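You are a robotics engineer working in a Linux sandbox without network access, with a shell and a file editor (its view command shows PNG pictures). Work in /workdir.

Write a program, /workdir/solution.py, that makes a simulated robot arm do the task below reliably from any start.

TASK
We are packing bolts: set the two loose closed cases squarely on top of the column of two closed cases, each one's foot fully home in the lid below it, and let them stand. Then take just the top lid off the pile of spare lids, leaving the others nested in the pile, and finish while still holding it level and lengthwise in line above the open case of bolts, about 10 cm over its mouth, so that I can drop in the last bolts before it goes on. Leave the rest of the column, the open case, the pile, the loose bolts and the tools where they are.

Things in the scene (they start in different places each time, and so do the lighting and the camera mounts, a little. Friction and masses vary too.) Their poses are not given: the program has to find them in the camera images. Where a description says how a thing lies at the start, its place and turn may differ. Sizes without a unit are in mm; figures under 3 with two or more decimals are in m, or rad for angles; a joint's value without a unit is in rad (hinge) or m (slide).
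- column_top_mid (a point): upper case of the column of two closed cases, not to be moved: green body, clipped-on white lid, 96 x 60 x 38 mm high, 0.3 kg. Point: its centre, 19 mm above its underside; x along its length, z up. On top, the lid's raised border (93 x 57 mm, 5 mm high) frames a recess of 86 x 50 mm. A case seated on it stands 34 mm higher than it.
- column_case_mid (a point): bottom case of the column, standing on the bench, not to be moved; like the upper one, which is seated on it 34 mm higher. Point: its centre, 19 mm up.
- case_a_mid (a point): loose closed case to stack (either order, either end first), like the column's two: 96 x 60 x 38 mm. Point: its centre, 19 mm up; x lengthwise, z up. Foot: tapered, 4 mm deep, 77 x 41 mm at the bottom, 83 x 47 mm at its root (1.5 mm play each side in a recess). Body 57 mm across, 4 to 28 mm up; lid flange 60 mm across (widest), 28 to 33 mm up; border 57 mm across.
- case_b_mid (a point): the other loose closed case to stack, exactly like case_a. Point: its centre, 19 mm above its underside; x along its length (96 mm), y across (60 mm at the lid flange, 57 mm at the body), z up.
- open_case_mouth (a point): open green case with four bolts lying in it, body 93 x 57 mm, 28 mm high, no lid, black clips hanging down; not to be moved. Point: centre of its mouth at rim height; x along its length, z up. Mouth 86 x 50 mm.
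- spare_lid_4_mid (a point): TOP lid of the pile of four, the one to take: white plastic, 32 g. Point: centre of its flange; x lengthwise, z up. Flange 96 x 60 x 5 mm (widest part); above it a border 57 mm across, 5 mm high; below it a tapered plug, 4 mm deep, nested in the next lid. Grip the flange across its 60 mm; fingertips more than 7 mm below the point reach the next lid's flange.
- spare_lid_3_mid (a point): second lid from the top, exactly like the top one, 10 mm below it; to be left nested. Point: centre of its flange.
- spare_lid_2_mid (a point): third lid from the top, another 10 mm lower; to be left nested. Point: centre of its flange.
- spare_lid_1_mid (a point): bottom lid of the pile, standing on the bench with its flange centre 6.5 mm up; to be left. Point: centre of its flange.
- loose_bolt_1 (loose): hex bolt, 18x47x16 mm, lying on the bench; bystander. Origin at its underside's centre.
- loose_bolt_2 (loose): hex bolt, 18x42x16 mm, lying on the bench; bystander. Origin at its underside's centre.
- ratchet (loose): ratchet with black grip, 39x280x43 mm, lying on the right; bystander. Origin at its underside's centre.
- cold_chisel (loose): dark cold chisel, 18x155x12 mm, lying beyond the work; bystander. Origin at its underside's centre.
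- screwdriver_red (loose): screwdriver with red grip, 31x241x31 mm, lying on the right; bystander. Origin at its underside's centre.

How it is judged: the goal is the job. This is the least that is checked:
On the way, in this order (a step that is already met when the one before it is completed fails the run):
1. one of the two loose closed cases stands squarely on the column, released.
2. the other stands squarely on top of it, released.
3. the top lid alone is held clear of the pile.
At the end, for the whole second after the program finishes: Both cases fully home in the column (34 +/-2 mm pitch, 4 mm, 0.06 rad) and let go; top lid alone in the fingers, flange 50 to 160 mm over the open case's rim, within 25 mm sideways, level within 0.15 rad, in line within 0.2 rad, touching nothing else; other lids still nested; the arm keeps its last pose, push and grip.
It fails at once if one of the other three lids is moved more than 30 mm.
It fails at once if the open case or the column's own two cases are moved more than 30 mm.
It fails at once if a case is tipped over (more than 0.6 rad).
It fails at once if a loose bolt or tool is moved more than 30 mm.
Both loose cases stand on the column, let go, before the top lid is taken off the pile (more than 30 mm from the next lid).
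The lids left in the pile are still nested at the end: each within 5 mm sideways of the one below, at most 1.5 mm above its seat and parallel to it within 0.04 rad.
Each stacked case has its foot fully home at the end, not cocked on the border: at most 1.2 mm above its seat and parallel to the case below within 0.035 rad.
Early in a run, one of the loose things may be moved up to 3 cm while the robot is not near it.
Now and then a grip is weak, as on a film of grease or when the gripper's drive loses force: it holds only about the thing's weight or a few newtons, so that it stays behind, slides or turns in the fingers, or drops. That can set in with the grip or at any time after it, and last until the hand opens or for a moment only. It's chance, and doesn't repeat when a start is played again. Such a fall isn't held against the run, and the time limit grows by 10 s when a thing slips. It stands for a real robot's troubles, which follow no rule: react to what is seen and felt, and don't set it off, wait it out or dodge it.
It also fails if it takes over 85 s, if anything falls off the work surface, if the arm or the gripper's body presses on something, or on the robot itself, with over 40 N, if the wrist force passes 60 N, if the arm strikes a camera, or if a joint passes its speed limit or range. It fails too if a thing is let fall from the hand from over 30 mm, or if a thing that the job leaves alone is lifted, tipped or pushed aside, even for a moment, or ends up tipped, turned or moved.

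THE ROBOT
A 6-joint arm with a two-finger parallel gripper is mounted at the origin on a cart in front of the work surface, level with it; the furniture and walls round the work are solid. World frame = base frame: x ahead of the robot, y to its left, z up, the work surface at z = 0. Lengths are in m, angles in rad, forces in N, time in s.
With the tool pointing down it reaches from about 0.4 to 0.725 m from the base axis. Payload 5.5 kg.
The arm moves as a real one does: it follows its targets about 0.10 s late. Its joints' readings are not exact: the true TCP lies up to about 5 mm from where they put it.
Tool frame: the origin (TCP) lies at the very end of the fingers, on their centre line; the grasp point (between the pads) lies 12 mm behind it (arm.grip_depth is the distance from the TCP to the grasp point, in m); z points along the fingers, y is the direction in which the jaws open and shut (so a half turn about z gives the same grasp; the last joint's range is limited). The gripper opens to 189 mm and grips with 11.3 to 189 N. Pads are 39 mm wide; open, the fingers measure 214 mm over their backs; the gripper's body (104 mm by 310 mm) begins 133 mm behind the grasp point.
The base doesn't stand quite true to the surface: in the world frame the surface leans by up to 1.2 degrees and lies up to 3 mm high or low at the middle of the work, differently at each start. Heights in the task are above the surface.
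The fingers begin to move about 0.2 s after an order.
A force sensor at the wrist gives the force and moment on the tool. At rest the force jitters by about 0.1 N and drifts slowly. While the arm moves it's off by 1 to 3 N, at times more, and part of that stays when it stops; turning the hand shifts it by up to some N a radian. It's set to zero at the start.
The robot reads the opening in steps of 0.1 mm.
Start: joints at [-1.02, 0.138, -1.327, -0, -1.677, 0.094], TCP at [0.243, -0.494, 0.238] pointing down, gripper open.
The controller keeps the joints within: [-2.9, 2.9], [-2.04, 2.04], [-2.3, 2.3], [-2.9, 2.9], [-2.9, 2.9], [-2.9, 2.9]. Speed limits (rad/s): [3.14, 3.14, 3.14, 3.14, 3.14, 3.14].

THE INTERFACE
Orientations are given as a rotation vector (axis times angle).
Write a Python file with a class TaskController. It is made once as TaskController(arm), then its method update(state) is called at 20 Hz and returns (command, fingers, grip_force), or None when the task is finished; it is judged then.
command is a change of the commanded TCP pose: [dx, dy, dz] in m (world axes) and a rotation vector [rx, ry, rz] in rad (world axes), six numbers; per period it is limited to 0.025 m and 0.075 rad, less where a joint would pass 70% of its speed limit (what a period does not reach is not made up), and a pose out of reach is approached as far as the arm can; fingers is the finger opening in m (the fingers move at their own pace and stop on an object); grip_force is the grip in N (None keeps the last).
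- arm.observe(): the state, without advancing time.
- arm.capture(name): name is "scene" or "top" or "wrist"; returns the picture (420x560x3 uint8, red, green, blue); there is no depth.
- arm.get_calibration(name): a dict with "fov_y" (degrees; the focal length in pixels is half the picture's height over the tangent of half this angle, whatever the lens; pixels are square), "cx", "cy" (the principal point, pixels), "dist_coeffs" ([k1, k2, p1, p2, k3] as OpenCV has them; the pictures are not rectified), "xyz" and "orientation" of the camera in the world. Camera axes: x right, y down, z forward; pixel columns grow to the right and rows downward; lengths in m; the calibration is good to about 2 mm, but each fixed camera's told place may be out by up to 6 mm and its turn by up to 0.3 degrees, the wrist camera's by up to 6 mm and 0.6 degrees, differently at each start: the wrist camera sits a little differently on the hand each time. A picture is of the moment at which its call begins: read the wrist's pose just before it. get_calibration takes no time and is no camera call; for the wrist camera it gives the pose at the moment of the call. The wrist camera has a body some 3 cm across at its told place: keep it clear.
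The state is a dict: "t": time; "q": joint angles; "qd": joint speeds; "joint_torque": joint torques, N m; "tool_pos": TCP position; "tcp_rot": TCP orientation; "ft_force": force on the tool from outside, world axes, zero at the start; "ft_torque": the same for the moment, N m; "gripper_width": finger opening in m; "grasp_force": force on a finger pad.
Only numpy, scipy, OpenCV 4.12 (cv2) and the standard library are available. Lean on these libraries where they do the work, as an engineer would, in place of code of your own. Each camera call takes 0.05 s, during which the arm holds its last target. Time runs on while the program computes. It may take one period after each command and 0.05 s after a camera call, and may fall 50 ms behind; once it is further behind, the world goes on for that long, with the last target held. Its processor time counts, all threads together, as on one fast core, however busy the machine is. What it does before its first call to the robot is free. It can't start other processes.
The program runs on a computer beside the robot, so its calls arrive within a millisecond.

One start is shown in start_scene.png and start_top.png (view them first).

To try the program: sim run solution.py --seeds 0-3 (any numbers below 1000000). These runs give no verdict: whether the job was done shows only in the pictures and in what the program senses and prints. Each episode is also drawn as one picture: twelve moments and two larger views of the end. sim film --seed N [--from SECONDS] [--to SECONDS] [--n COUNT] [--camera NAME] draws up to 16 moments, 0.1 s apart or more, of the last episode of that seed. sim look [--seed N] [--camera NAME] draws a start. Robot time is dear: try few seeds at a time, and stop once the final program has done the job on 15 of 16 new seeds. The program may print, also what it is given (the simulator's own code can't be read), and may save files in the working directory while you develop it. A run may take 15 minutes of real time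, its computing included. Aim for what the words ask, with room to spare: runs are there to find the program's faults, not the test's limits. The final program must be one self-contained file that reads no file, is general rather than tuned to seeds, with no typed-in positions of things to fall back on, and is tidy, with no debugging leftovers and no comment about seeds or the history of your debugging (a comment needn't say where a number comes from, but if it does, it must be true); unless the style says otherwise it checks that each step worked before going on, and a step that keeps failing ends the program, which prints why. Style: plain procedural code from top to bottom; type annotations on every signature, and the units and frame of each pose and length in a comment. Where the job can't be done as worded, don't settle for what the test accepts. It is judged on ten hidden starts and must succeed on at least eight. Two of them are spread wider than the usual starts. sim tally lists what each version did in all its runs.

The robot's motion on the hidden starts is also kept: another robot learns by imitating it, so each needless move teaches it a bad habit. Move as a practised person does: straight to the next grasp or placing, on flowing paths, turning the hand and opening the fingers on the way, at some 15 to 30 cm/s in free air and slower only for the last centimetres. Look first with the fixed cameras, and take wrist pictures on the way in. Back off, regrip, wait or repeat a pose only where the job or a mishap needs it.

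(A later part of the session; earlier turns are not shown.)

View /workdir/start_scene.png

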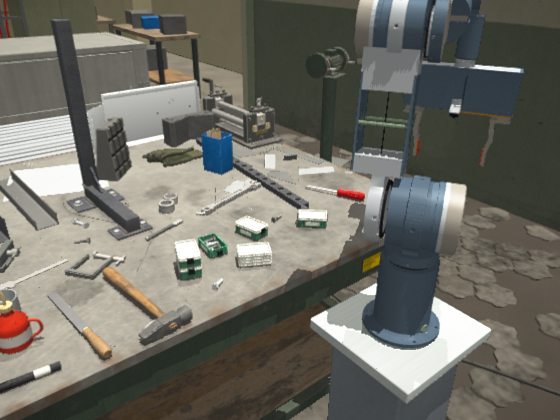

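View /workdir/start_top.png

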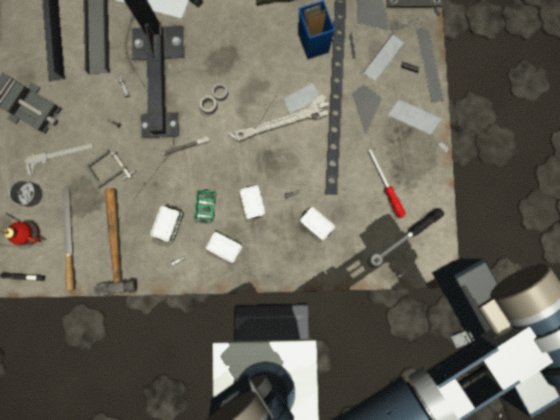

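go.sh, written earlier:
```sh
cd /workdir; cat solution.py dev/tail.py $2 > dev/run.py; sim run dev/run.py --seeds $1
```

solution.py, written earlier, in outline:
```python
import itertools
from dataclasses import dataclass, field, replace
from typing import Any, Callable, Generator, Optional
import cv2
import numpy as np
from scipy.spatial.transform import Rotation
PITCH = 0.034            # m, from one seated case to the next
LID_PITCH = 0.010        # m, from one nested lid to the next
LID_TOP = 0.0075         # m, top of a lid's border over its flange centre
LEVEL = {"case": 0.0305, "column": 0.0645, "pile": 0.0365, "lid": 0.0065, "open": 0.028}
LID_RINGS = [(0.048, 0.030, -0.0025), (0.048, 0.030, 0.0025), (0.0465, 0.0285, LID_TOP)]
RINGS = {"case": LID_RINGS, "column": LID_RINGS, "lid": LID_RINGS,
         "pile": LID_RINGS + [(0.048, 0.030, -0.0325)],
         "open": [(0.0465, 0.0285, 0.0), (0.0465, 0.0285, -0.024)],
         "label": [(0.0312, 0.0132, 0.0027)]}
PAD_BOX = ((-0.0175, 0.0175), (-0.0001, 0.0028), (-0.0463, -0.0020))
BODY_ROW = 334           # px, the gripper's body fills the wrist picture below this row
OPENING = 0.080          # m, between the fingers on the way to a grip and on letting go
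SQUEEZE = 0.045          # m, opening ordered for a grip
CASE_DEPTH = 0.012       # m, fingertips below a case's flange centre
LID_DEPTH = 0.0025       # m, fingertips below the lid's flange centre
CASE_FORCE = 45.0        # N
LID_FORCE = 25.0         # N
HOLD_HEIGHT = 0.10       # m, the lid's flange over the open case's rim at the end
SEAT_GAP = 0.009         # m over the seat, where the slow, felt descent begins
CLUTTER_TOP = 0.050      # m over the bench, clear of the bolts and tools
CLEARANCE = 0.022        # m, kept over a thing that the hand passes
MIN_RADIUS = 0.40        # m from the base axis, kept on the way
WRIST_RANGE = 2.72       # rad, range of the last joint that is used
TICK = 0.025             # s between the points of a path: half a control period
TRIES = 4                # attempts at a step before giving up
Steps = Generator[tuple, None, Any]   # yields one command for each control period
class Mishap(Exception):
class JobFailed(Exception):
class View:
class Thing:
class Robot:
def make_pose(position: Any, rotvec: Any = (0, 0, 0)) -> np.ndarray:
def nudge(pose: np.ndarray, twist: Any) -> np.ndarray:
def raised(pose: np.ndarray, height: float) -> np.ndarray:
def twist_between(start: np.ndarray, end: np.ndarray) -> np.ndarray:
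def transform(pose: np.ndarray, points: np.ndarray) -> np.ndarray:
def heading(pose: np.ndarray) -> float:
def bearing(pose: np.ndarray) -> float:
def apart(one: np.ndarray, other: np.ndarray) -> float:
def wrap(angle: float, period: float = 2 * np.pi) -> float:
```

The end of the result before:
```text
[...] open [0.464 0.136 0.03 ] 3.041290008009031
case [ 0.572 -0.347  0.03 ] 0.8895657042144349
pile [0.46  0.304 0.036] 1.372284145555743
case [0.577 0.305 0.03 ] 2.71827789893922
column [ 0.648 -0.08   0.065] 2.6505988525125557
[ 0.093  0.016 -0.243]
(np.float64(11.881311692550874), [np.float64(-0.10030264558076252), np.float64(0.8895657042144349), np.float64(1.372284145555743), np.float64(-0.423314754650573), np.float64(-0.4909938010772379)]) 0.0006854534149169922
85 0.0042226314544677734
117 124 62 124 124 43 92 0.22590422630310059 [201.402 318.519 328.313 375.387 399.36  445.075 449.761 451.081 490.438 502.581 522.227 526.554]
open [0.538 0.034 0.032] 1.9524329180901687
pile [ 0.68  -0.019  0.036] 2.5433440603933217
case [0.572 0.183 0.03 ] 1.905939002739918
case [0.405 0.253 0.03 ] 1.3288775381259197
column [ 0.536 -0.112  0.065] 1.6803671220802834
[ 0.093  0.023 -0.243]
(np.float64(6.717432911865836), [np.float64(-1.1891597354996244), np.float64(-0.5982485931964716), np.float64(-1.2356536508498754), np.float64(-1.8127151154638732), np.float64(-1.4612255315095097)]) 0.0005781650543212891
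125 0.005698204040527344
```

```bash
cd /workdir; bash dev/go.sh 0-1; cat > dev/ev.py <<'E'
import pickle,sys,glob,os,numpy as np
from scipy.spatial.transform import Rotation as Ro
np.set_printoptions(precision=1,suppress=True,linewidth=200)
def load(a):
    fs=sorted(glob.glob('/workdir/dev/log_*'),key=os.path.getmtime)
    return pickle.load(open(fs[int(a)] if a[0]=='-' else [f for f in fs if a in f][0],'rb'))
if __name__=='__main__':
    L=load(sys.argv[1]); m=sys.argv[2]; a,b=(float(x) for x in sys.argv[3:5]) if len(sys.argv)>3 else (0,99)
    if m in 'eE':
        for e in L['ev']:
            if a<=float(e.split()[0])<=b and (m=='E' or '  fit' not in e): print(' '.join(e.split()))
        print('max cpu',np.sort([t[3] for t in L['ticks']])[-5:]*1e3)
    else:
        for st,T,w,c in L['ticks']:
            if a<=st['t']<=b: print(' '.join(('%.2f %s %s %s w%.0f/%.1f g%.0f'%(st['t'],st['tool_pos']*1e3,(T[:3,3]-st['tool_pos'])*1e3,st['ft_force'],w*1e3,st['gripper_width']*1e3,st['grasp_force'])).split()))
E
python3 dev/ev.py -1 e
```

```text
seed 0: ran (21.64 s, 0.14 s of it while the program computed)
  peaks (forces smoothed over 0.04 s; joint_speed as a share of its limit): {'wrist_N': 9.4, 'joint_speed': 0.56}
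  printed:
    3.59 GRIP case [ 565.4 -349.1   26.2    0.4   -0.2   51.1] best z 26.2 w 59.6
    7.04 GAP 0.07 lat [ 0.2 -0.1] load [  0.   -0.2 -11.1  -0.6  -0.1  -0.2]
    7.34 CONFIRM True [ 0.   0.2  0.6  0.7  0.5 -0.1]
    10.29 GRIP case [580.4 310.9  33.9   0.9   0.2 155.4] best z 33.8 w 59.6
    13.49 GAP -0.42 lat [ 0.1 -0.4] load [ -0.7  -0.2 -10.8   0.1  -0.2  -0.1]
    13.79 CONFIRM True [ 0.  -0.2  0.   0.3  0.2  0. ]
    16.89 GRIP pile [454.5 294.5  38.6   0.1   0.2  78.6] best z 39.1 w 59.7
    20.29 END load [ 0.3 -0.1 -2.2 -0.7  0.1 -0.3] classes [124.5 234. ] open seen [False]
    /workdir/dev/log_224060728.pkl
seed 1: ran (12.09 s, 0.14 s of it while the program computed)
  peaks (forces smoothed over 0.04 s; joint_speed as a share of its limit): {'wrist_N': 13.93, 'joint_speed': 0.41}
  printed:
    4.29 GRIP case [407.8 242.5  28.    0.4   0.9  76. ] best z 27.8 w 59.6
    7.44 GAP 0.55 lat [ 0.1 -0.1] load [ -0.   -0.2 -11.6  -0.3  -0.1   0.1]
    7.74 CONFIRM True [ 0.1  0.3  0.4 -0.4  0.7  0.1]
    10.39 GRIP case [564.2 153.9  24.9   0.1   0.4 109. ] best z 25.0 w 59.6
    10.8 s: stopped: the case slipped out of the fingers
    10.79 END load [ -0.1   0.  -11.2   0.   -0.    0. ] classes [203.9 321.1] open seen [False]
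    /workdir/dev/log_224048805.pkl
seed 0 drawn, picture: /workdir/pics/film_5_0.png
seed 1 drawn, picture: /workdir/pics/film_5_1.png
2 run
1.29 pic 3 sight case True [ 565.2 -347.6 24.3 0.4 0.4 51. ] doubt 0.58 best [ 565.2 -347.6 24.2 0.4 0.2 51. ] rel [-211. -171. 382.]
1.59 pic 4 sight case True [ 565.3 -348. 24.9 0.5 0.3 51.1] doubt 0.30 best [ 565.3 -347.9 24.8 0.4 0.2 51.1] rel [-124. -165. 350.]
1.84 pic 5 sight case True [ 565.3 -348.3 25.5 0.5 0.2 51.1] doubt 0.20 best [ 565.3 -348.3 25.4 0.4 0.2 51.1] rel [ -63. -138. 327.]
2.09 pic 6 sight case True [ 565.3 -348.7 25.9 0.6 0.2 51.1] doubt 0.13 best [ 565.3 -348.7 25.9 0.4 0.2 51.1] rel [-22. -93. 312.]
2.34 pic 7 sight case True [ 565.5 -348.8 26.3 0.6 0.2 51.2] doubt 0.13 best [ 565.5 -348.8 26.3 0.5 0.2 51.2] rel [ -5. -40. 301.]
2.59 pic 8 sight case True [ 565.4 -349.1 26.1 0.5 0. 51.1] doubt 0.15 best [ 565.4 -349.1 26.1 0.4 0. 51.1] rel [-10. 3. 295.]
2.84 pic 9 sight case True [ 565.4 -349.1 26.2 0.4 -0.2 51.1] doubt 0.16 best [ 565.4 -349.1 26.2 0.3 -0.1 51.1] rel [-20. 23. 283.]
3.59 GRIP case [ 565.4 -349.1 26.2 0.4 -0.2 51.1] best z 26.2 w 59.6
4.89 pic 12 sight column True [641.3 -82.1 62.4 0. -0. 152.4] doubt 0.17 best [641.4 -82.1 62.2 0.1 -0.3 152.5] rel [ 40. -141. 273.]
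5.14 pic 13 sight column True [641.5 -82.6 62.9 0. -0. 152.4] doubt 0.15 best [641.5 -82.6 62.7 0.1 -0.3 152.5] rel [ 55. -87. 288.]
5.39 pic 14 sight column True [641.6 -82.9 63.3 0. -0. 152.4] doubt 0.22 best [641.7 -82.9 63.1 0.1 -0.3 152.5] rel [ 47. -38. 301.]
5.64 pic 15 sight column True [641.6 -82.9 63.5 0.1 -0. 152.4] doubt 0.39 best [641.7 -82.9 63.1 0.1 -0.4 152.5] rel [ 21. -0. 309.]
7.04 GAP 0.07 lat [ 0.2 -0.1] load [ 0. -0.2 -11.1 -0.6 -0.1 -0.2]
7.34 CONFIRM True [ 0. 0.2 0.6 0.7 0.5 -0.1]
8.49 pic 17 sight case True [579.5 312.7 34. 0.8 0.4 155.5] doubt 0.57 best [579.6 313.3 32.9 0.5 -0.3 155.5] rel [ 190. -139. 323.]
8.74 pic 18 sight case True [579.6 312.3 33.5 0.7 0.4 155.4] doubt 0.31 best [579.7 312.7 32.7 0.5 -0.3 155.5] rel [132. -95. 333.]
8.99 pic 19 sight case True [579.8 311.4 34.2 0.8 0.5 155.4] doubt 0.17 best [579.9 311.5 33.6 0.5 -0.3 155.5] rel [ 71. -54. 341.]
9.24 pic 20 sight case True [580.2 311.1 34.5 0.8 0.4 155.4] doubt 0.17 best [580.3 311.1 34.2 0.5 -0.4 155.4] rel [ 16. -11. 333.]
9.49 pic 21 sight case True [580.4 310.9 33.9 0.9 0.2 155.4] doubt 0.17 best [580.4 310.9 33.8 0.6 -0.4 155.4] rel [-20. 17. 297.]
10.29 GRIP case [580.4 310.9 33.9 0.9 0.2 155.4] best z 33.8 w 59.6
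13.49 GAP -0.42 lat [ 0.1 -0.4] load [ -0.7 -0.2 -10.8 0.1 -0.2 -0.1]
13.79 CONFIRM True [ 0. -0.2 0. 0.3 0.2 0. ]
15.19 pic 27 sight pile True [453.7 295.7 37.2 0.1 0.2 78.2] doubt 0.70 best [454.3 295.3 39.8 0.3 -0.5 78.4] rel [ -66. -203. 335.]
15.49 pic 28 sight pile True [454.3 295.5 37.6 -0. 0.1 78.5] doubt 0.23 best [454.5 295.4 38.3 0.2 -0.4 78.4] rel [ -85. -112. 354.]
15.74 pic 29 sight pile True [454.5 294.7 38.3 0.1 0.2 78.6] doubt 0.26 best [454.7 294.7 38.9 0.2 -0.4 78.5] rel [-61. -40. 340.]
15.99 pic 30 sight pile True [454.5 294.5 38.6 0.1 0.2 78.6] doubt 0.30 best [454.7 294.6 39.1 0.3 -0.4 78.5] rel [-31. 13. 304.]
16.89 GRIP pile [454.5 294.5 38.6 0.1 0.2 78.6] best z 39.1 w 59.7
19.14 pic 32 sight open False [463.6 135.9 30.4 0. 0.2 174.4] doubt 10.00 best [463.6 135.9 29.5 0.3 -0.5 174.4] rel [ 60. 64. 372.]
19.44 pic 33 sight open False [463.6 135.9 30.4 0. 0.2 174.4] doubt 10.00 best [463.6 135.9 29.5 0.3 -0.5 174.4] rel [ 32. 25. 363.]
20.29 END load [ 0.3 -0.1 -2.2 -0.7 0.1 -0.3] classes [124.5 234. ] open seen [False]
max cpu [ 37.3  40.9  41.4  42.5 301.2]
```

```bash
cd /workdir; python3 dev/ev.py 224048805 t 9.9 11; echo; python3 dev/ev.py 224060728 t 16.2 18.4;  python3 dev/ev.py 224060728 t 5.9 7.6; python3 dev/ev.py 224060728 E 17 21; cat > dev/pics.py <<'E'
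import sys,cv2,numpy as np; sys.path.insert(0,'/workdir/dev'); from ev import load
L=load(sys.argv[1]); a,b=float(sys.argv[2]),float(sys.argv[3]); ims=[]
for i,(n,st,c,im) in enumerate(L['pics']):
    if a<=st['t']<=b:
        im=im[...,::-1].copy(); cv2.putText(im,'%d %.2f'%(i,st['t']),(5,410),0,.8,(0,255,255),2); ims.append(im)
while len(ims)%3: ims.append(ims[0]*0)
cv2.imwrite('/workdir/dev/m.png',np.vstack([np.hstack(ims[i:i+3]) for i in range(0,len(ims),3)]))
E
python3 dev/pics.py 224060728 15.9 21
```

View /workdir/dev/m.png

View /workdir/pics/film_5_0.png

```text
9.94 [565.1 155. 17. ] [-1. -1.2 -4. ] [-0.4 -0.1 -1.6] w80/80.0 g0
9.99 [564.8 154.7 15.5] [-0.8 -0.9 -2.6] [-0.5 -0.2 -1.2] w80/80.0 g0
10.04 [564.7 154.5 14.9] [-0.6 -0.6 -1.9] [ 0. -0.4 -0.3] w45/80.0 g0
10.09 [564.7 154.3 14.5] [-0.6 -0.4 -1.6] [ 0. -0. 0.] w45/80.0 g0
10.14 [564.6 154.1 14.3] [-0.5 -0.3 -1.3] [-0. -0.3 0.1] w45/80.0 g0
10.19 [564.5 154. 14.1] [-0.4 -0.2 -1.2] [-0. 0.1 0.1] w45/80.0 g0
10.24 [564.4 153.9 14. ] [-0.4 -0.1 -1. ] [-0. -0.1 0.3] w45/80.0 g0
10.29 [564.4 153.9 13.8] [-0.3 -0. -0.9] [ 0.4 -0.2 0.1] w45/73.4 g0
10.34 [564.3 153.8 13.7] [-0.2 0. -0.8] [ 0.3 -0. 0. ] w45/61.5 g0
10.39 [564.3 153.8 13.7] [-0.3 0. -0.5] [-0.5 0.2 2. ] w45/59.6 g45
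10.44 [564.3 153.8 13.7] [-0.3 0. 1.1] [-0.3 0.3 2.1] w45/59.6 g45
10.49 [564.4 153.8 13.7] [-0.3 0. 4.4] [-0.7 0.5 1.7] w45/59.6 g45
10.54 [564.3 153.8 13.7] [-0.3 0. 10.1] [0.1 0.1 0.6] w45/59.7 g34
10.59 [563.9 153.6 13.7] [ 0.2 0.3 18. ] [3.3 1.1 0. ] w45/59.9 g15
10.64 [561. 152.5 14.7] [ 3. 1.3 26.8] [-0.9 -0.5 -7.1] w45/59.9 g13
10.69 [559. 151.7 19.5] [ 5.1 2.1 32.9] [-2.1 -1.2 -6.2] w45/59.9 g13
10.74 [559. 151.7 27.9] [ 5. 1.6 35.4] [-0.7 -0.2 -3.5] w45/59.7 g13
10.79 [559.7 152. 38. ] [ 4.3 1.3 25.3] [ 0.2 0.7 -1. ] w45/52.7 g0

16.24 [457.3 295. 47.7] [ -2.7 -0.4 -10.9] [-3.6 -6.5 -2.3] w80/80.0 g0
16.29 [456.7 294.6 43.3] [-2.1 -0. -6.7] [-3.7 -6.8 -2. ] w80/80.0 g0
16.34 [456.3 294.3 40.6] [-1.7 0.3 -4. ] [-3.7 -6.8 -1.6] w80/80.0 g0
16.39 [456.1 294.1 39.1] [-1.4 0.4 -2.6] [-4.1 -6.7 -0.7] w80/80.0 g0
16.44 [455.9 294. 38.5] [-1.2 0.5 -1.9] [-4. -6.6 -0.4] w80/80.0 g0
16.49 [455.8 294. 38.2] [-1.1 0.6 -1.6] [-3.6 -6.5 -0.1] w80/80.0 g0
16.54 [455.7 294. 38. ] [-1. 0.6 -1.4] [-3.7 -6.4 -0. ] w45/80.0 g0
16.59 [455.6 294. 37.8] [-0.9 0.6 -1.2] [-3.7 -6.5 -0.2] w45/80.0 g0
16.64 [455.5 294. 37.7] [-0.8 0.6 -1.1] [-3.7 -6.2 0.1] w45/80.0 g0
16.69 [455.4 294. 37.5] [-0.7 0.6 -0.9] [-3.9 -6.1 -0.1] w45/80.0 g0
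16.74 [455.3 294. 37.4] [-0.7 0.6 -0.8] [-3.6 -6.4 -0. ] w45/80.0 g0
16.79 [455.2 293.9 37.3] [-0.6 0.6 -0.7] [-3.9 -6.5 -0.3] w45/73.4 g0
16.84 [455.2 293.9 37.3] [-0.6 0.6 -0.7] [-3.2 -6.2 -0.1] w45/61.5 g1
16.89 [455.2 293.9 37.3] [-0.6 0.6 -0.4] [-3.3 -6.5 1. ] w45/59.7 g25
16.94 [455.2 293.9 37.3] [-0.5 0.6 -0.1] [-3.6 -6.4 1.1] w45/59.7 g25
16.99 [455.2 293.9 37.3] [-0.6 0.6 0.2] [-3.4 -6.5 1.2] w45/59.7 g25
17.04 [455.2 293.9 37.3] [-0.5 0.6 0.5] [-3.6 -6.6 1.2] w45/59.7 g25
17.09 [455.2 293.9 37.3] [-0.6 0.6 0.8] [-3.3 -6.5 1.2] w45/59.7 g25
17.14 [455.2 293.9 37.3] [-0.5 0.6 1.1] [-3.3 -6.3 1.2] w45/59.7 g25
17.19 [455.2 293.9 37.3] [-0.5 0.6 1.4] [-3.3 -6.6 1.2] w45/59.7 g25
17.24 [455.2 293.9 37.3] [-0.6 0.6 1.7] [-3.2 -6.4 1.1] w45/59.7 g25
17.29 [455.2 293.9 37.3] [-0.5 0.6 2. ] [-2.8 -6.5 0.9] w45/59.7 g25
17.34 [454.9 293.7 37.3] [-0.2 0.9 2.3] [-3.2 -6.1 1.1] w45/59.7 g25
17.39 [454.3 293.5 37.3] [0.4 1.1 2.6] [-2.7 -6.4 4.3] w45/59.7 g25
17.44 [453.9 293.4 37.3] [0.8 1.2 2.9] [-2.1 -5.9 6.4] w45/59.7 g25
17.49 [453.6 293.2 37.2] [1.1 1.4 3.2] [-2. -5.7 7.2] w45/59.7 g25
17.54 [453.4 293.1 37.3] [1.3 1.5 3.5] [-1.9 -5.5 8. ] w45/59.7 g25
17.59 [453.2 292.9 37.3] [1.5 1.7 3.8] [-1.9 -5.1 8.1] w45/59.7 g25
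17.64 [453. 292.8 37.3] [1.7 1.8 4.1] [-1.7 -5.3 8.5] w45/59.7 g25
17.69 [452.8 292.6 37.3] [1.9 2. 4.4] [-1.7 -5.1 7.6] w45/59.7 g25
17.74 [452.5 292.4 37.4] [2.2 2.2 4.6] [-3.1 -5.9 3.7] w45/59.7 g25
17.79 [452.1 292.1 37.4] [2.5 2.5 4.9] [-3.3 -6. 1.9] w45/59.7 g25
17.84 [451.8 291.8 37.7] [2.9 2.7 4.9] [-3.6 -6. -0.2] w45/59.7 g25
17.89 [451.6 291.7 38.2] [3. 2.9 4.7] [-4.4 -6.5 -1.1] w45/59.7 g25
17.94 [452.1 292.1 39.2] [2.5 2.5 4.3] [-3.8 -6.3 -0.3] w45/59.7 g25
17.99 [452.6 292.7 40.2] [2. 1.9 4.2] [-3.7 -6. -0.3] w45/59.7 g25
18.04 [453. 293.3 41.3] [1.6 1.3 4.3] [-3.7 -6.1 -0.4] w45/59.7 g25
18.09 [453.4 293.6 42.5] [1.3 1. 3.4] [-3.9 -6.5 -0.4] w45/59.7 g25
18.14 [453.7 293.8 43.8] [1. 0.7 3.5] [-3.9 -6.5 -0.1] w45/59.7 g25
18.19 [453.9 294.1 45. ] [0.7 0.3 5.6] [-3.8 -6.6 -0.6] w45/59.7 g25
18.24 [454.1 294.2 46.2] [ 0.6 -0.1 9.9] [-3.9 -6.6 -2.1] w45/59.7 g25
18.29 [454. 294.2 48.3] [ 0.7 -0.8 15.5] [-3.2 -6.4 -2.6] w45/59.7 g25
18.34 [453.9 294.1 52.1] [ 0.9 -1.7 21.3] [-3.7 -6.5 -2.9] w45/59.7 g25
18.39 [453.7 293.9 57.9] [ 1.1 -3.1 26. ] [-3.5 -6.1 -2.4] w45/59.7 g25
5.94 [637.7 -93. 119. ] [ 3.8 8.7 -8.9] [ 2.5 -6.6 -0.9] w45/59.6 g45
5.99 [637.8 -90. 117.5] [ 4. 6.5 -12.6] [-1. -5.8 -2.3] w45/59.6 g45
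6.04 [639.9 -87.7 115.9] [ 2. 4.7 -15.7] [-0.7 -6.5 -2.3] w45/59.6 g45
6.09 [643.2 -86.2 113.3] [ -1.2 3.2 -16.4] [ 3.1 -6.4 0.2] w45/59.6 g45
6.14 [644.4 -85. 108.8] [ -2.4 2.1 -13.5] [ 1.9 -6.7 -2. ] w45/59.6 g45
6.19 [644.2 -84.3 103.9] [-2.2 1.4 -9. ] [ 1.3 -7.3 -4. ] w45/59.6 g45
6.24 [643.6 -83.9 100.2] [-1.6 0.9 -5.2] [ 0.5 -7. -4.6] w45/59.6 g45
6.29 [643.1 -83.6 97.9] [-1.1 0.7 -2.9] [ 0.5 -7.6 -4. ] w45/59.6 g45
6.34 [642.8 -83.4 96.9] [-0.8 0.5 -3.4] [ 0.9 -7.2 -3.3] w45/59.6 g45
6.39 [642.7 -83.3 96.4] [-0.7 0.4 -4.4] [ 0.9 -7.4 -1.9] w45/59.6 g45
6.44 [642.6 -83.2 95.7] [-0.7 0.3 -5.2] [ 0.8 -7.1 -1.8] w45/59.6 g45
6.49 [642.6 -83.2 94.4] [-0.6 0.2 -5. ] [ 0.9 -7.2 -2.3] w45/59.6 g45
6.54 [642.5 -83.1 92.8] [-0.5 0.2 -4.2] [ 0.7 -7.4 -2.5] w45/59.6 g45
6.59 [642.3 -83.1 91.2] [-0.3 0.1 -3.3] [ 0.8 -7.2 -3. ] w45/59.6 g45
6.64 [642.2 -83. 90. ] [-0.2 0.1 -2.6] [ 1. -7.4 -2.7] w45/59.6 g45
6.69 [642.1 -83. 89.1] [-0.1 0.1 -2.1] [ 1.1 -7.1 -2.6] w45/59.6 g45
6.74 [642.1 -83. 88.4] [-0.1 0.1 -1.9] [ 0.9 -7.1 -2.5] w45/59.6 g45
6.79 [642. -83. 87.8] [-0.1 0. -1.8] [ 0.9 -7.2 -2.6] w45/59.6 g45
6.84 [642. -83. 87.4] [-0.1 0. -1.7] [ 0.8 -7.1 -2.5] w45/59.6 g45
6.89 [642. -83. 86.9] [-0.1 0. -1.7] [ 0.9 -7.3 -2. ] w45/59.6 g45
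6.94 [642.1 -83. 86.4] [-0.1 0. -1.7] [ 0.8 -7.1 -2.3] w45/59.6 g45
6.99 [642.1 -83. 86.1] [-0.1 0. -0.5] [ 0.5 -7.5 1.4] w45/59.6 g45
7.04 [642.1 -83. 85.8] [-0.2 0.1 -0.2] [-0. -8.3 2.9] w80/59.6 g45
7.09 [642.1 -83. 85.8] [-0.2 0. -0.2] [ 0. -7.6 1.9] w80/59.6 g45
7.14 [642.1 -83. 85.8] [-0.2 0.1 -0.2] [ 0.4 -7.8 2.2] w80/59.6 g45
7.19 [642.2 -83. 85.8] [-0.2 0. -0.2] [ 0.4 -7.8 2.2] w80/59.6 g45
7.24 [642.1 -83. 85.8] [-0.2 0.1 -0.2] [ 0.4 -7.7 2.1] w80/59.6 g45
7.29 [642.2 -83. 85.8] [-0.2 0.1 -0.2] [ 1.2 -7.2 0.1] w80/66.1 g0
7.34 [642.2 -83. 85.8] [-0.2 0. 0.1] [ 0.9 -7.6 0.2] w80/74.9 g0
7.44 [642.1 -83. 85.8] [-0.2 0. 1.8] [ 0.7 -7.3 0.1] w80/79.4 g0
7.49 [642.2 -83. 85.8] [-0.2 0. 5.5] [ 0.8 -7.3 0.1] w80/79.7 g0
7.54 [642.1 -83. 85.8] [-0.2 0. 11.3] [ 2.1 -6.8 0.1] w80/79.9 g0
7.59 [640.6 -82.9 85.8] [ 1.3 -0. 18.6] [ 0.2 -7.1 -2.8] w80/80.0 g0
18.49 fit lid (2, 2) 155 0.90 [ 0.2 -0.2 -1.8 -0.7 0.1 -0.1]
18.49 fit lid (10, 6, 3, 2) 150 0.87 [-1.9 -0.2 -1.6 -5.8 0. 0.1]
19.14 fit lid (2, 2) 148 0.84 [ 0.3 -0.1 -1.9 -0.8 0.1 -0.2]
19.14 fit lid (10, 6, 3, 2) 149 0.84 [ 0.4 -0.1 -2.3 -1. 0.1 -0.2]
19.14 fit open (5, 3, 2, 2) 34 0.97 [457.2 128.8 29.3 0.1 0.2 173.6]
19.14 pic 32 sight open False [463.6 135.9 30.4 0. 0.2 174.4] doubt 10.00 best [463.6 135.9 29.5 0.3 -0.5 174.4] rel [ 60. 64. 372.]
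19.44 fit lid (2, 2) 145 0.79 [ 0.2 -0.1 -2. -0.8 0.1 -0.3]
19.44 fit lid (10, 6, 3, 2) 146 0.80 [ 0.2 -0.1 -2.3 -0.3 0.1 -0.3]
19.44 fit open (5, 3, 2, 2) 29 0.97 [457. 128.7 29.4 0. 0.2 174.8]
19.44 pic 33 sight open False [463.6 135.9 30.4 0. 0.2 174.4] doubt 10.00 best [463.6 135.9 29.5 0.3 -0.5 174.4] rel [ 32. 25. 363.]
20.04 fit lid (2, 2) 156 0.81 [ 0.4 -0.1 -2.2 -0.8 0.1 -0.2]
20.04 fit lid (10, 6, 3, 2) 157 0.82 [ 0.5 -0. -2.8 -0.4 0.1 -0.2]
20.29 fit lid (2, 2) 153 0.80 [ 0.3 -0.1 -2.2 -0.7 0.1 -0.3]
20.29 fit lid (10, 6, 3, 2) 152 0.80 [ 0.3 -0.1 -2.3 -0.1 0.1 -0.3]
20.29 END load [ 0.3 -0.1 -2.2 -0.7 0.1 -0.3] classes [124.5 234. ] open seen [False]
max cpu [ 37.3  40.9  41.4  42.5 301.2]
```

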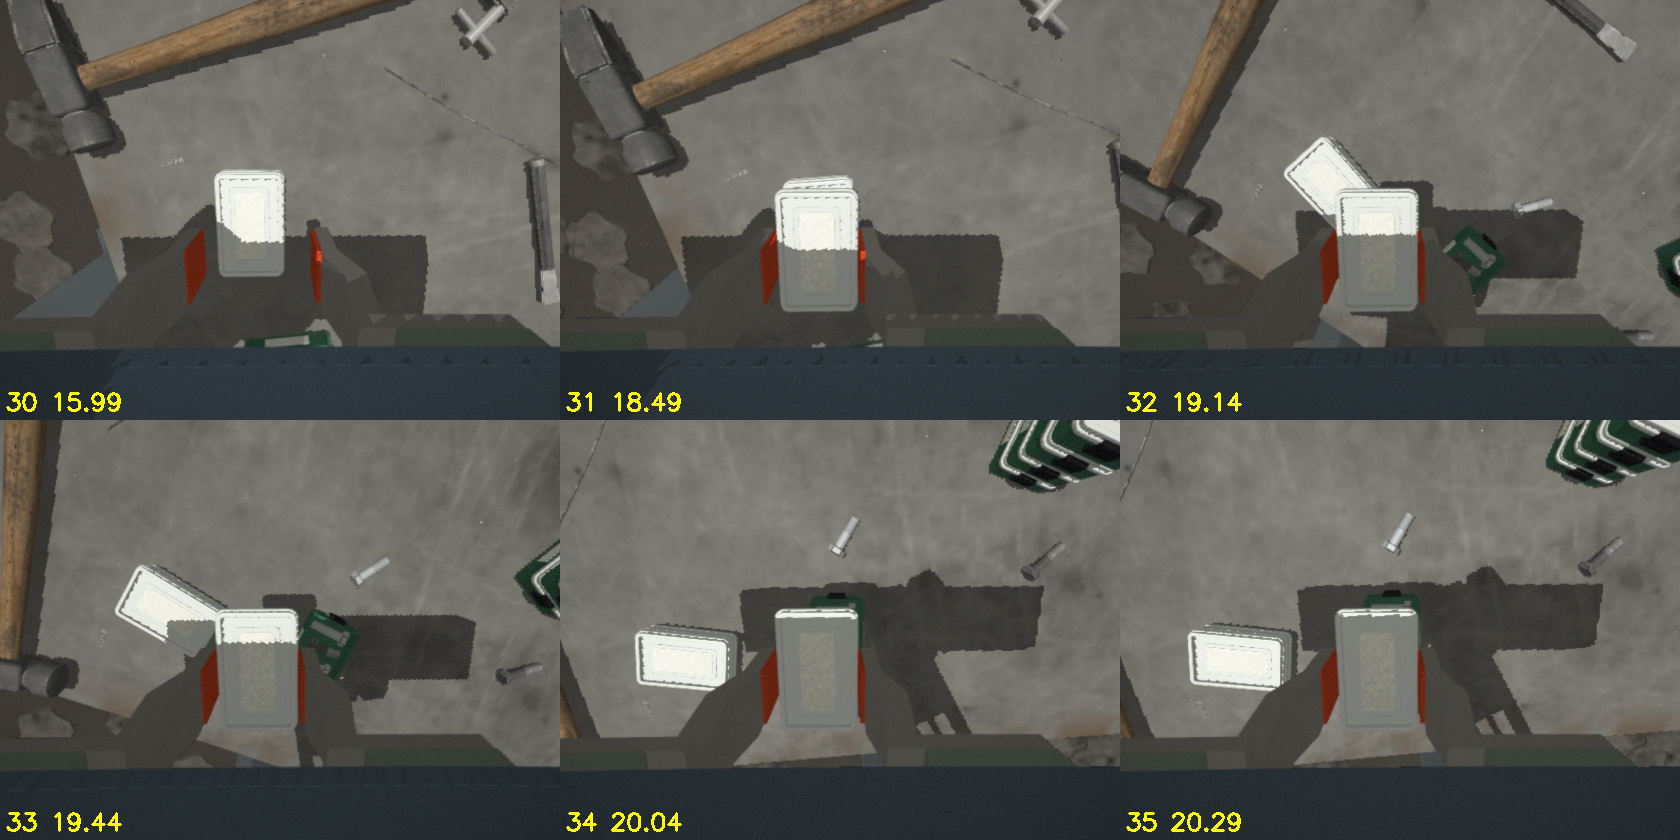

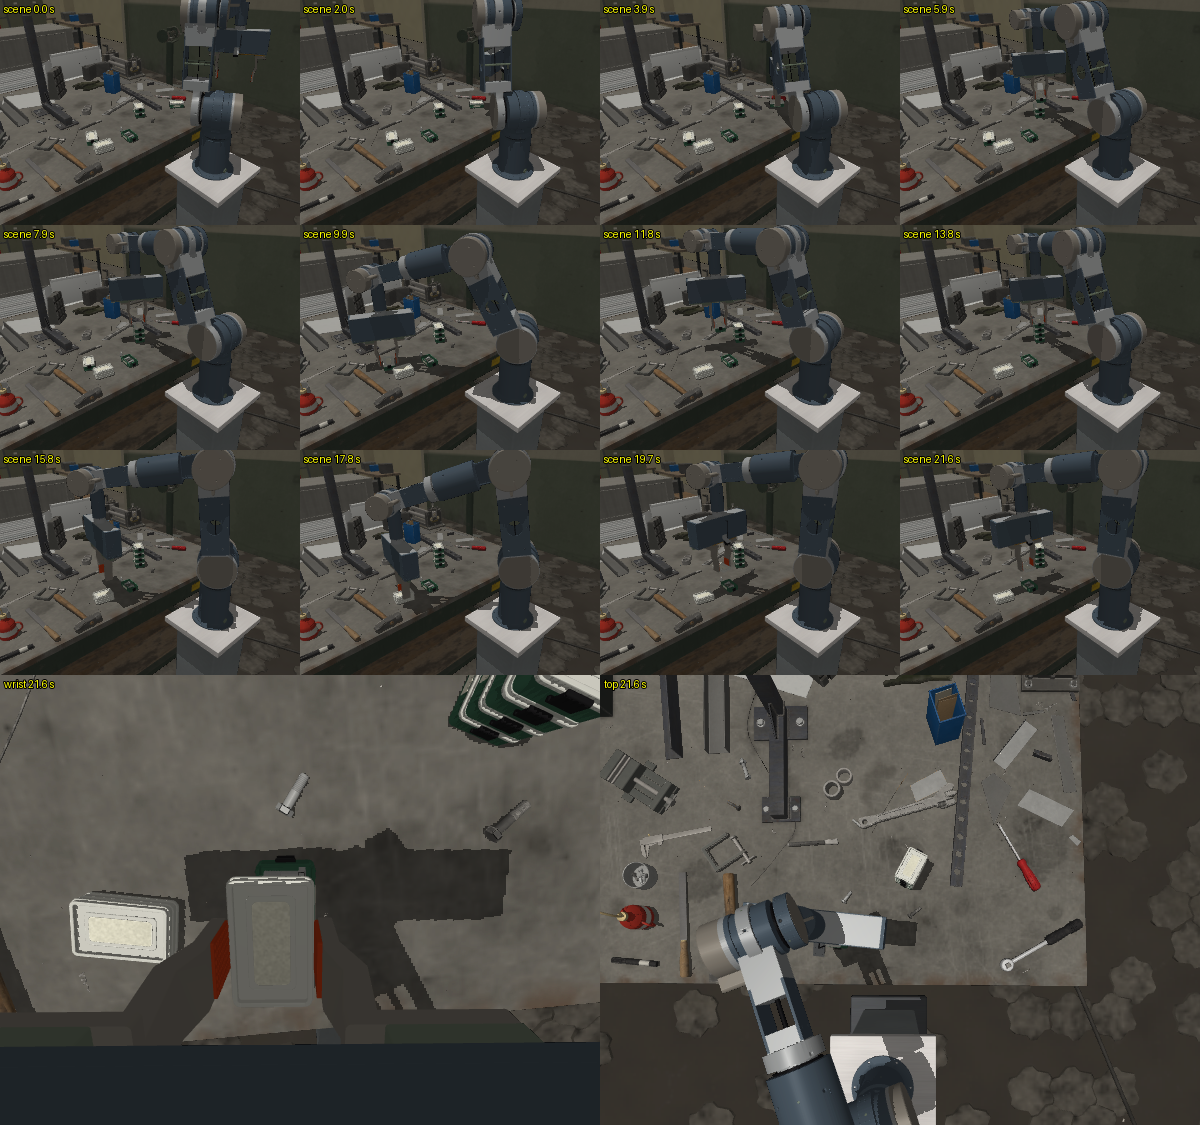

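```bash
cd /workdir; cat > dev/kin.py <<'E'
import sys; sys.path.insert(0,'/workdir/dev'); sys.path.insert(0,'/workdir')
from ev import *; import solution as S
from scipy.optimize import least_squares
AX=np.array([[0,0,1],[0,1,0],[0,-1,0],[0,0,1],[0,-1,0],[0,0,1]],float)
def fk(q,x):
    pts=[(0,0,0),(x[0],0,x[1]),(x[2],0,x[3]),(x[4],x[5],0),(x[6],0,x[7]),(x[8],x[9],0)]
    T=np.eye(4)
    for a,p,qi in zip(AX,pts,q):
        M=S.make_pose((0,0,0),a*qi); M[:3,3]=p-M[:3,:3]@p; T=T@M
    return T@S.make_pose((x[8],x[9],x[10]),(0,0,np.pi))
def ik(T,q,x): return least_squares(lambda q:S.twist_between(fk(q,x),T),q).x
if __name__=='__main__':
    L=load('224060728'); tk=L['ticks']
    np.set_printoptions(precision=4)
    r=least_squares(lambda x:np.concatenate([S.twist_between(fk(t[0]['q'],x),S.tcp_pose(t[0])) for t in tk[::8]]),np.array([0,.3,0,.8,0,0,0,1.2,0,0,1.6]))
    print(r.x,np.abs(r.fun).max()); x=r.x; np.save('/workdir/dev/kin.npy',x)
    np.set_printoptions(precision=1)
    for a,b in((16.0,18.6),(3.3,4.3),(10.1,10.9)):
      for st,T,w,c in tk:
        if a<st['t']<b: print('%.2f'%st['t'],((ik(T,st['q'],x)-st['q'])*1e3)[[0,1,2,4]],(st['qd']*1e3)[[0,1,2,4]].round(),st['joint_torque'][[1,2,4]])
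      print()
E
python3 dev/kin.py | tr -s ' '
```

```text
[ 0. 0.2933 0. 0.6658 0. 0.0124 0. 1.1651 0. -0.0514 1.6417] 1.2343154554006475e-09
16.09 [ 6.3 18.6 -32.7 43.9] [ 72. 97. -171. 250.] [-30.2 19.3 4.5]
16.14 [ 3.4 16.1 -27.4 36.5] [ 38. 114. -201. 309.] [-28.9 18.5 4.3]
16.19 [ 2.1 12.2 -20.1 25.9] [ 13. 102. -180. 260.] [-34.5 21.8 3.1]
16.24 [ 1.7 8.4 -13.3 16.6] [ 4. 77. -133. 181.] [-36. 23. 3.2]
16.29 [ 1.6 5.3 -7.9 9.5] [ 0. 51. -88. 115.] [-35.8 22.9 3.3]
16.34 [ 1.5 3.4 -4.4 5.1] [ 1. 27. -52. 66.] [-34.8 22.3 3.4]
16.39 [ 1.4 2.4 -2.5 2.7] [ 1. 13. -27. 31.] [-33.3 21.4 3.5]
16.44 [ 1.4 2. -1.6 1.7] [ 1. 5. -12. 13.] [-32. 20.6 3.7]
16.49 [ 1.3 1.8 -1.1 1.2] [ 3. 2. -7. 5.] [-31.3 20.1 3.7]
16.54 [ 1.1 1.7 -0.8 0.9] [ 2. 2. -5. 5.] [-31.1 20. 3.7]
16.59 [ 1. 1.6 -0.6 0.8] [ 3. 2. -5. 1.] [-31. 19.9 3.7]
16.64 [ 0.9 1.5 -0.3 0.6] [ 0. 2. -3. 3.] [-31. 19.9 3.7]
16.69 [ 0.9 1.5 -0.1 0.5] [ 2. 2. -3. 0.] [-31. 19.9 3.7]
16.74 [ 0.8 1.4 -0. 0.4] [ 0. 0. -2. 1.] [-31. 19.9 3.7]
16.79 [0.8 1.3 0.1 0.4] [ 2. 1. -2. 1.] [-31.1 19.9 3.7]
16.84 [0.7 1.3 0.2 0.3] [ 1. 2. -1. -5.] [-31. 19.9 3.7]
16.89 [ 0.7 1. 0.5 -0.3] [ 0. -0. -0. -0.] [-30.5 19.4 3.8]
16.94 [ 0.7 0.8 0.9 -0.9] [ 0. -1. -0. 0.] [-31.1 19.7 3.7]
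16.99 [ 0.7 0.6 1.3 -1.5] [-1. 1. 0. -1.] [-33.2 21.1 3.1]
17.04 [ 0.7 0.3 1.6 -2.1] [0. 0. 0. 1.] [-35.6 22.8 2.2]
17.09 [ 0.7 0.1 2. -2.7] [-1. -1. 0. -1.] [-38.3 24.8 1.2]
17.14 [ 0.7 -0.1 2.3 -3.2] [-1. -1. -1. -0.] [-41.3 27. -0. ]
17.19 [ 0.7 -0.4 2.7 -3.9] [-1. 0. 2. 1.] [-44.6 29.6 -1.4]
17.24 [ 0.7 -0.6 3.1 -4.4] [-0. -1. -1. -1.] [-48.4 32.5 -3. ]
17.29 [ 0.7 -0.8 3.4 -5. ] [-1. 0. -1. -3.] [-52.6 35.7 -4.4]
17.34 [ 0.7 -1.1 3.8 -4.8] [ 0. -2. 1. -24.] [-57.2 39.2 -4.1]
17.39 [ 0.7 -1.3 4.1 -4.1] [ -1. -0. -0. -20.] [-62.2 43.1 -4.2]
17.44 [ 0.7 -1.5 4.5 -3.9] [ -0. 0. 1. -17.] [-67.5 47.2 -4.8]
17.49 [ 0.7 -1.7 4.8 -3.8] [ -0. -1. 1. -10.] [-69.6 48.8 -4.9]
17.54 [ 0.7 -2. 5.2 -3.9] [ 1. -1. 1. -11.] [-71.6 50.4 -5. ]
17.59 [ 0.7 -2.2 5.5 -3.9] [ -1. -0. -0. -11.] [-73.6 52. -5.1]
17.64 [ 0.7 -2.5 5.9 -4. ] [ 1. 0. -0. -10.] [-75.6 53.7 -5.1]
17.69 [ 0.7 -2.6 6.3 -4. ] [ 1. -4. -0. -13.] [-74.9 55.3 -5.2]
17.74 [ 0.7 -2.7 6.7 -3.8] [ 0. -2. -0. -20.] [-76.2 56.9 -4.5]
17.79 [ 0.7 -2.8 7.1 -3.4] [ 1. -6. -1. -21.] [-78.3 61.8 -4.4]
17.84 [ 0.7 -2.6 7.4 -2.9] [ 1. -9. -1. -24.] [-79.4 68.5 -3.9]
17.89 [ 0.7 -2.3 7.4 -2.2] [ 1. -12. 21. -21.] [-80.7 68.4 -3.5]
17.94 [ 0.7 -2. 6.8 -2.6] [ 1. -16. 29. -13.] [-79.4 67. -3.7]
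17.99 [ 0.7 -2. 6.4 -3.8] [ 2. -15. 28. -14.] [-79.1 66.7 -3.9]
18.04 [ 0.7 -2.1 6.5 -5.3] [ -1. -15. 29. -25.] [-79.6 67.1 -4. ]
18.09 [ 0.7 -1.5 5.3 -4.4] [ 1. -18. 33. -34.] [-79.8 67.3 -4. ]
18.14 [ 0.6 -1.6 5.4 -5.3] [ -0. -18. 32. -39.] [-78.3 66.4 -3.7]
18.19 [ 0.4 -3.4 7.8 -10.2] [ -0. -17. 26. -30.] [-79.1 66.9 -3.9]
18.24 [ -0.1 -6.9 12.8 -19.1] [ -0. -22. 37. -56.] [-82.6 69.2 -4.5]
18.29 [ -1. -11.4 19.3 -30.1] [ 1. -45. 69. -116.] [-85.8 71.5 -4.9]
18.34 [ -2.4 -15.8 26.2 -41.1] [ 0. -77. 115. -195.] [-87.4 73. -5.2]
18.39 [ -4.5 -19.3 31.9 -50.3] [ 1. -110. 164. -272.] [-86.9 73.1 -5.2]
18.44 [ -9.1 -25.4 41.7 -66.4] [ -0. -138. 208. -340.] [-85.3 72.8 -5.2]
18.49 [-16.7 -27. 48.2 -76.6] [ -26. -166. 254. -418.] [-89.7 76. -6.3]
18.59 [-20. -14.5 32.3 -52.1] [ -48. -114. 186. -281.] [-73.5 67.8 -5. ]

3.34 [-1.2 0.2 -1.9 0.8] [ 1. -0. -5. 2.] [-53.7 20.6 3.8]
3.39 [-1.2 0.2 -1.7 0.8] [-1. -0. -3. 1.] [-53.9 20.6 3.8]
3.44 [-1.2 0.2 -1.4 0.7] [ 0. -0. -3. 1.] [-53.9 20.6 3.8]
3.49 [-1.2 0.2 -1.3 0.7] [-0. 0. -3. 1.] [-53.9 20.5 3.8]
3.54 [-1.2 0.2 -1.2 0.7] [-2. -0. -3. 1.] [-53.8 20.4 3.8]
3.59 [-0.9 0. -0.8 0.2] [-8. -1. 1. -0.] [-53.7 19.7 3.8]
3.64 [-0.6 -1. 0.7 -2.4] [-4. 0. -0. 0.] [-54.4 20.1 3.6]
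3.69 [-0.5 -3.2 4.3 -8.3] [-2. -1. 0. 0.] [-58.9 23.2 2.5]
3.74 [ -0.4 -6.9 10.6 -18.2] [-2. 1. 1. 2.] [-72.3 32.9 -1.3]
3.79 [ -0.3 -11.8 19.6 -31.4] [ -3. -2. 1. -58.] [-100. 53.9 -6.7]
3.84 [ 0.1 -17. 30.8 -42. ] [ -5. -27. 38. -209.] [-120.4 79.4 -5.5]
3.89 [ 0.9 -20.5 39.3 -48.7] [ -4. -79. 148. -280.] [-121.8 81.3 -4.2]
3.94 [ 3.3 -24.6 50.1 -63.3] [ -0. -118. 233. -321.] [-115. 76.8 -4.6]
3.99 [ 7.9 -29.3 55.3 -73.2] [ 0. -134. 282. -385.] [-113.7 76.8 -6.2]
4.09 [ 12.4 -24.1 37.5 -51.5] [ 2. -101. 202. -266.] [-104.2 69.4 -5.1]
4.14 [ 17.1 -25.5 34.1 -48.6] [ 45. -143. 238. -378.] [-115.5 75.3 -5.2]
4.19 [ 21.2 -24.2 27. -39.9] [ 76. -164. 225. -350.] [-103.7 69.2 -3.5]
4.24 [ 25.2 -21.9 17.8 -29.9] [ 104. -156. 178. -286.] [-98.7 66.3 -3.5]
4.29 [ 29. -19.8 7.9 -19.5] [ 131. -139. 118. -218.] [-97. 64.9 -3.3]

10.14 [-1.3 0.2 -1.8 1.7] [-2. 2. -3. 2.] [-51.1 20.4 3.7]
10.19 [-1. 0.2 -1.6 1.6] [-5. 3. -3. 2.] [-51.2 20.4 3.7]
10.24 [-0.7 0.1 -1.5 1.6] [-6. 2. -1. 2.] [-51.2 20.4 3.7]
10.29 [-0.4 -0.1 -1.2 1. ] [-5. 1. -1. -1.] [-49.9 19.8 3.7]
10.34 [-0.2 -1.1 0.4 -1.5] [-5. 0. 0. -1.] [-50.1 20. 3.6]
10.39 [ 0.1 -3.2 4.1 -7.3] [-4. -1. 1. 1.] [-54.1 23. 2.4]
10.44 [ 0.2 -6.6 10.4 -17.1] [-4. 0. 0. 2.] [-66.9 33. -1.5]
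10.49 [ 0.4 -11.3 19.5 -30.2] [ -4. 0. -0. -56.] [-92.7 54.3 -6.8]
10.54 [ 0.6 -16.4 30.9 -40.9] [ -5. -18. 40. -204.] [-118.8 78.4 -5.8]
10.59 [ 0.4 -19.9 39.7 -47.8] [ -3. -70. 150. -281.] [-121.3 81.5 -4.3]
10.64 [ -0.8 -21.3 43.5 -52.5] [ -2. -110. 238. -320.] [-114.5 77.1 -4.7]
10.69 [ -6.5 -25.8 49.4 -64.8] [ -8. -121. 268. -353.] [-107.1 72.2 -5.2]
10.74 [-17.6 -32.1 51.7 -75. ] [ -30. -131. 286. -409.] [-113.1 75.2 -6.4]
10.84 [-23.9 -27.9 34.3 -55.7] [ -67. -110. 188. -270.] [-104.7 69.1 -5.4]
10.89 [-33.1 -31.7 31.7 -57.1] [-155. -162. 214. -398.] [-116. 75.2 -6.2]
```

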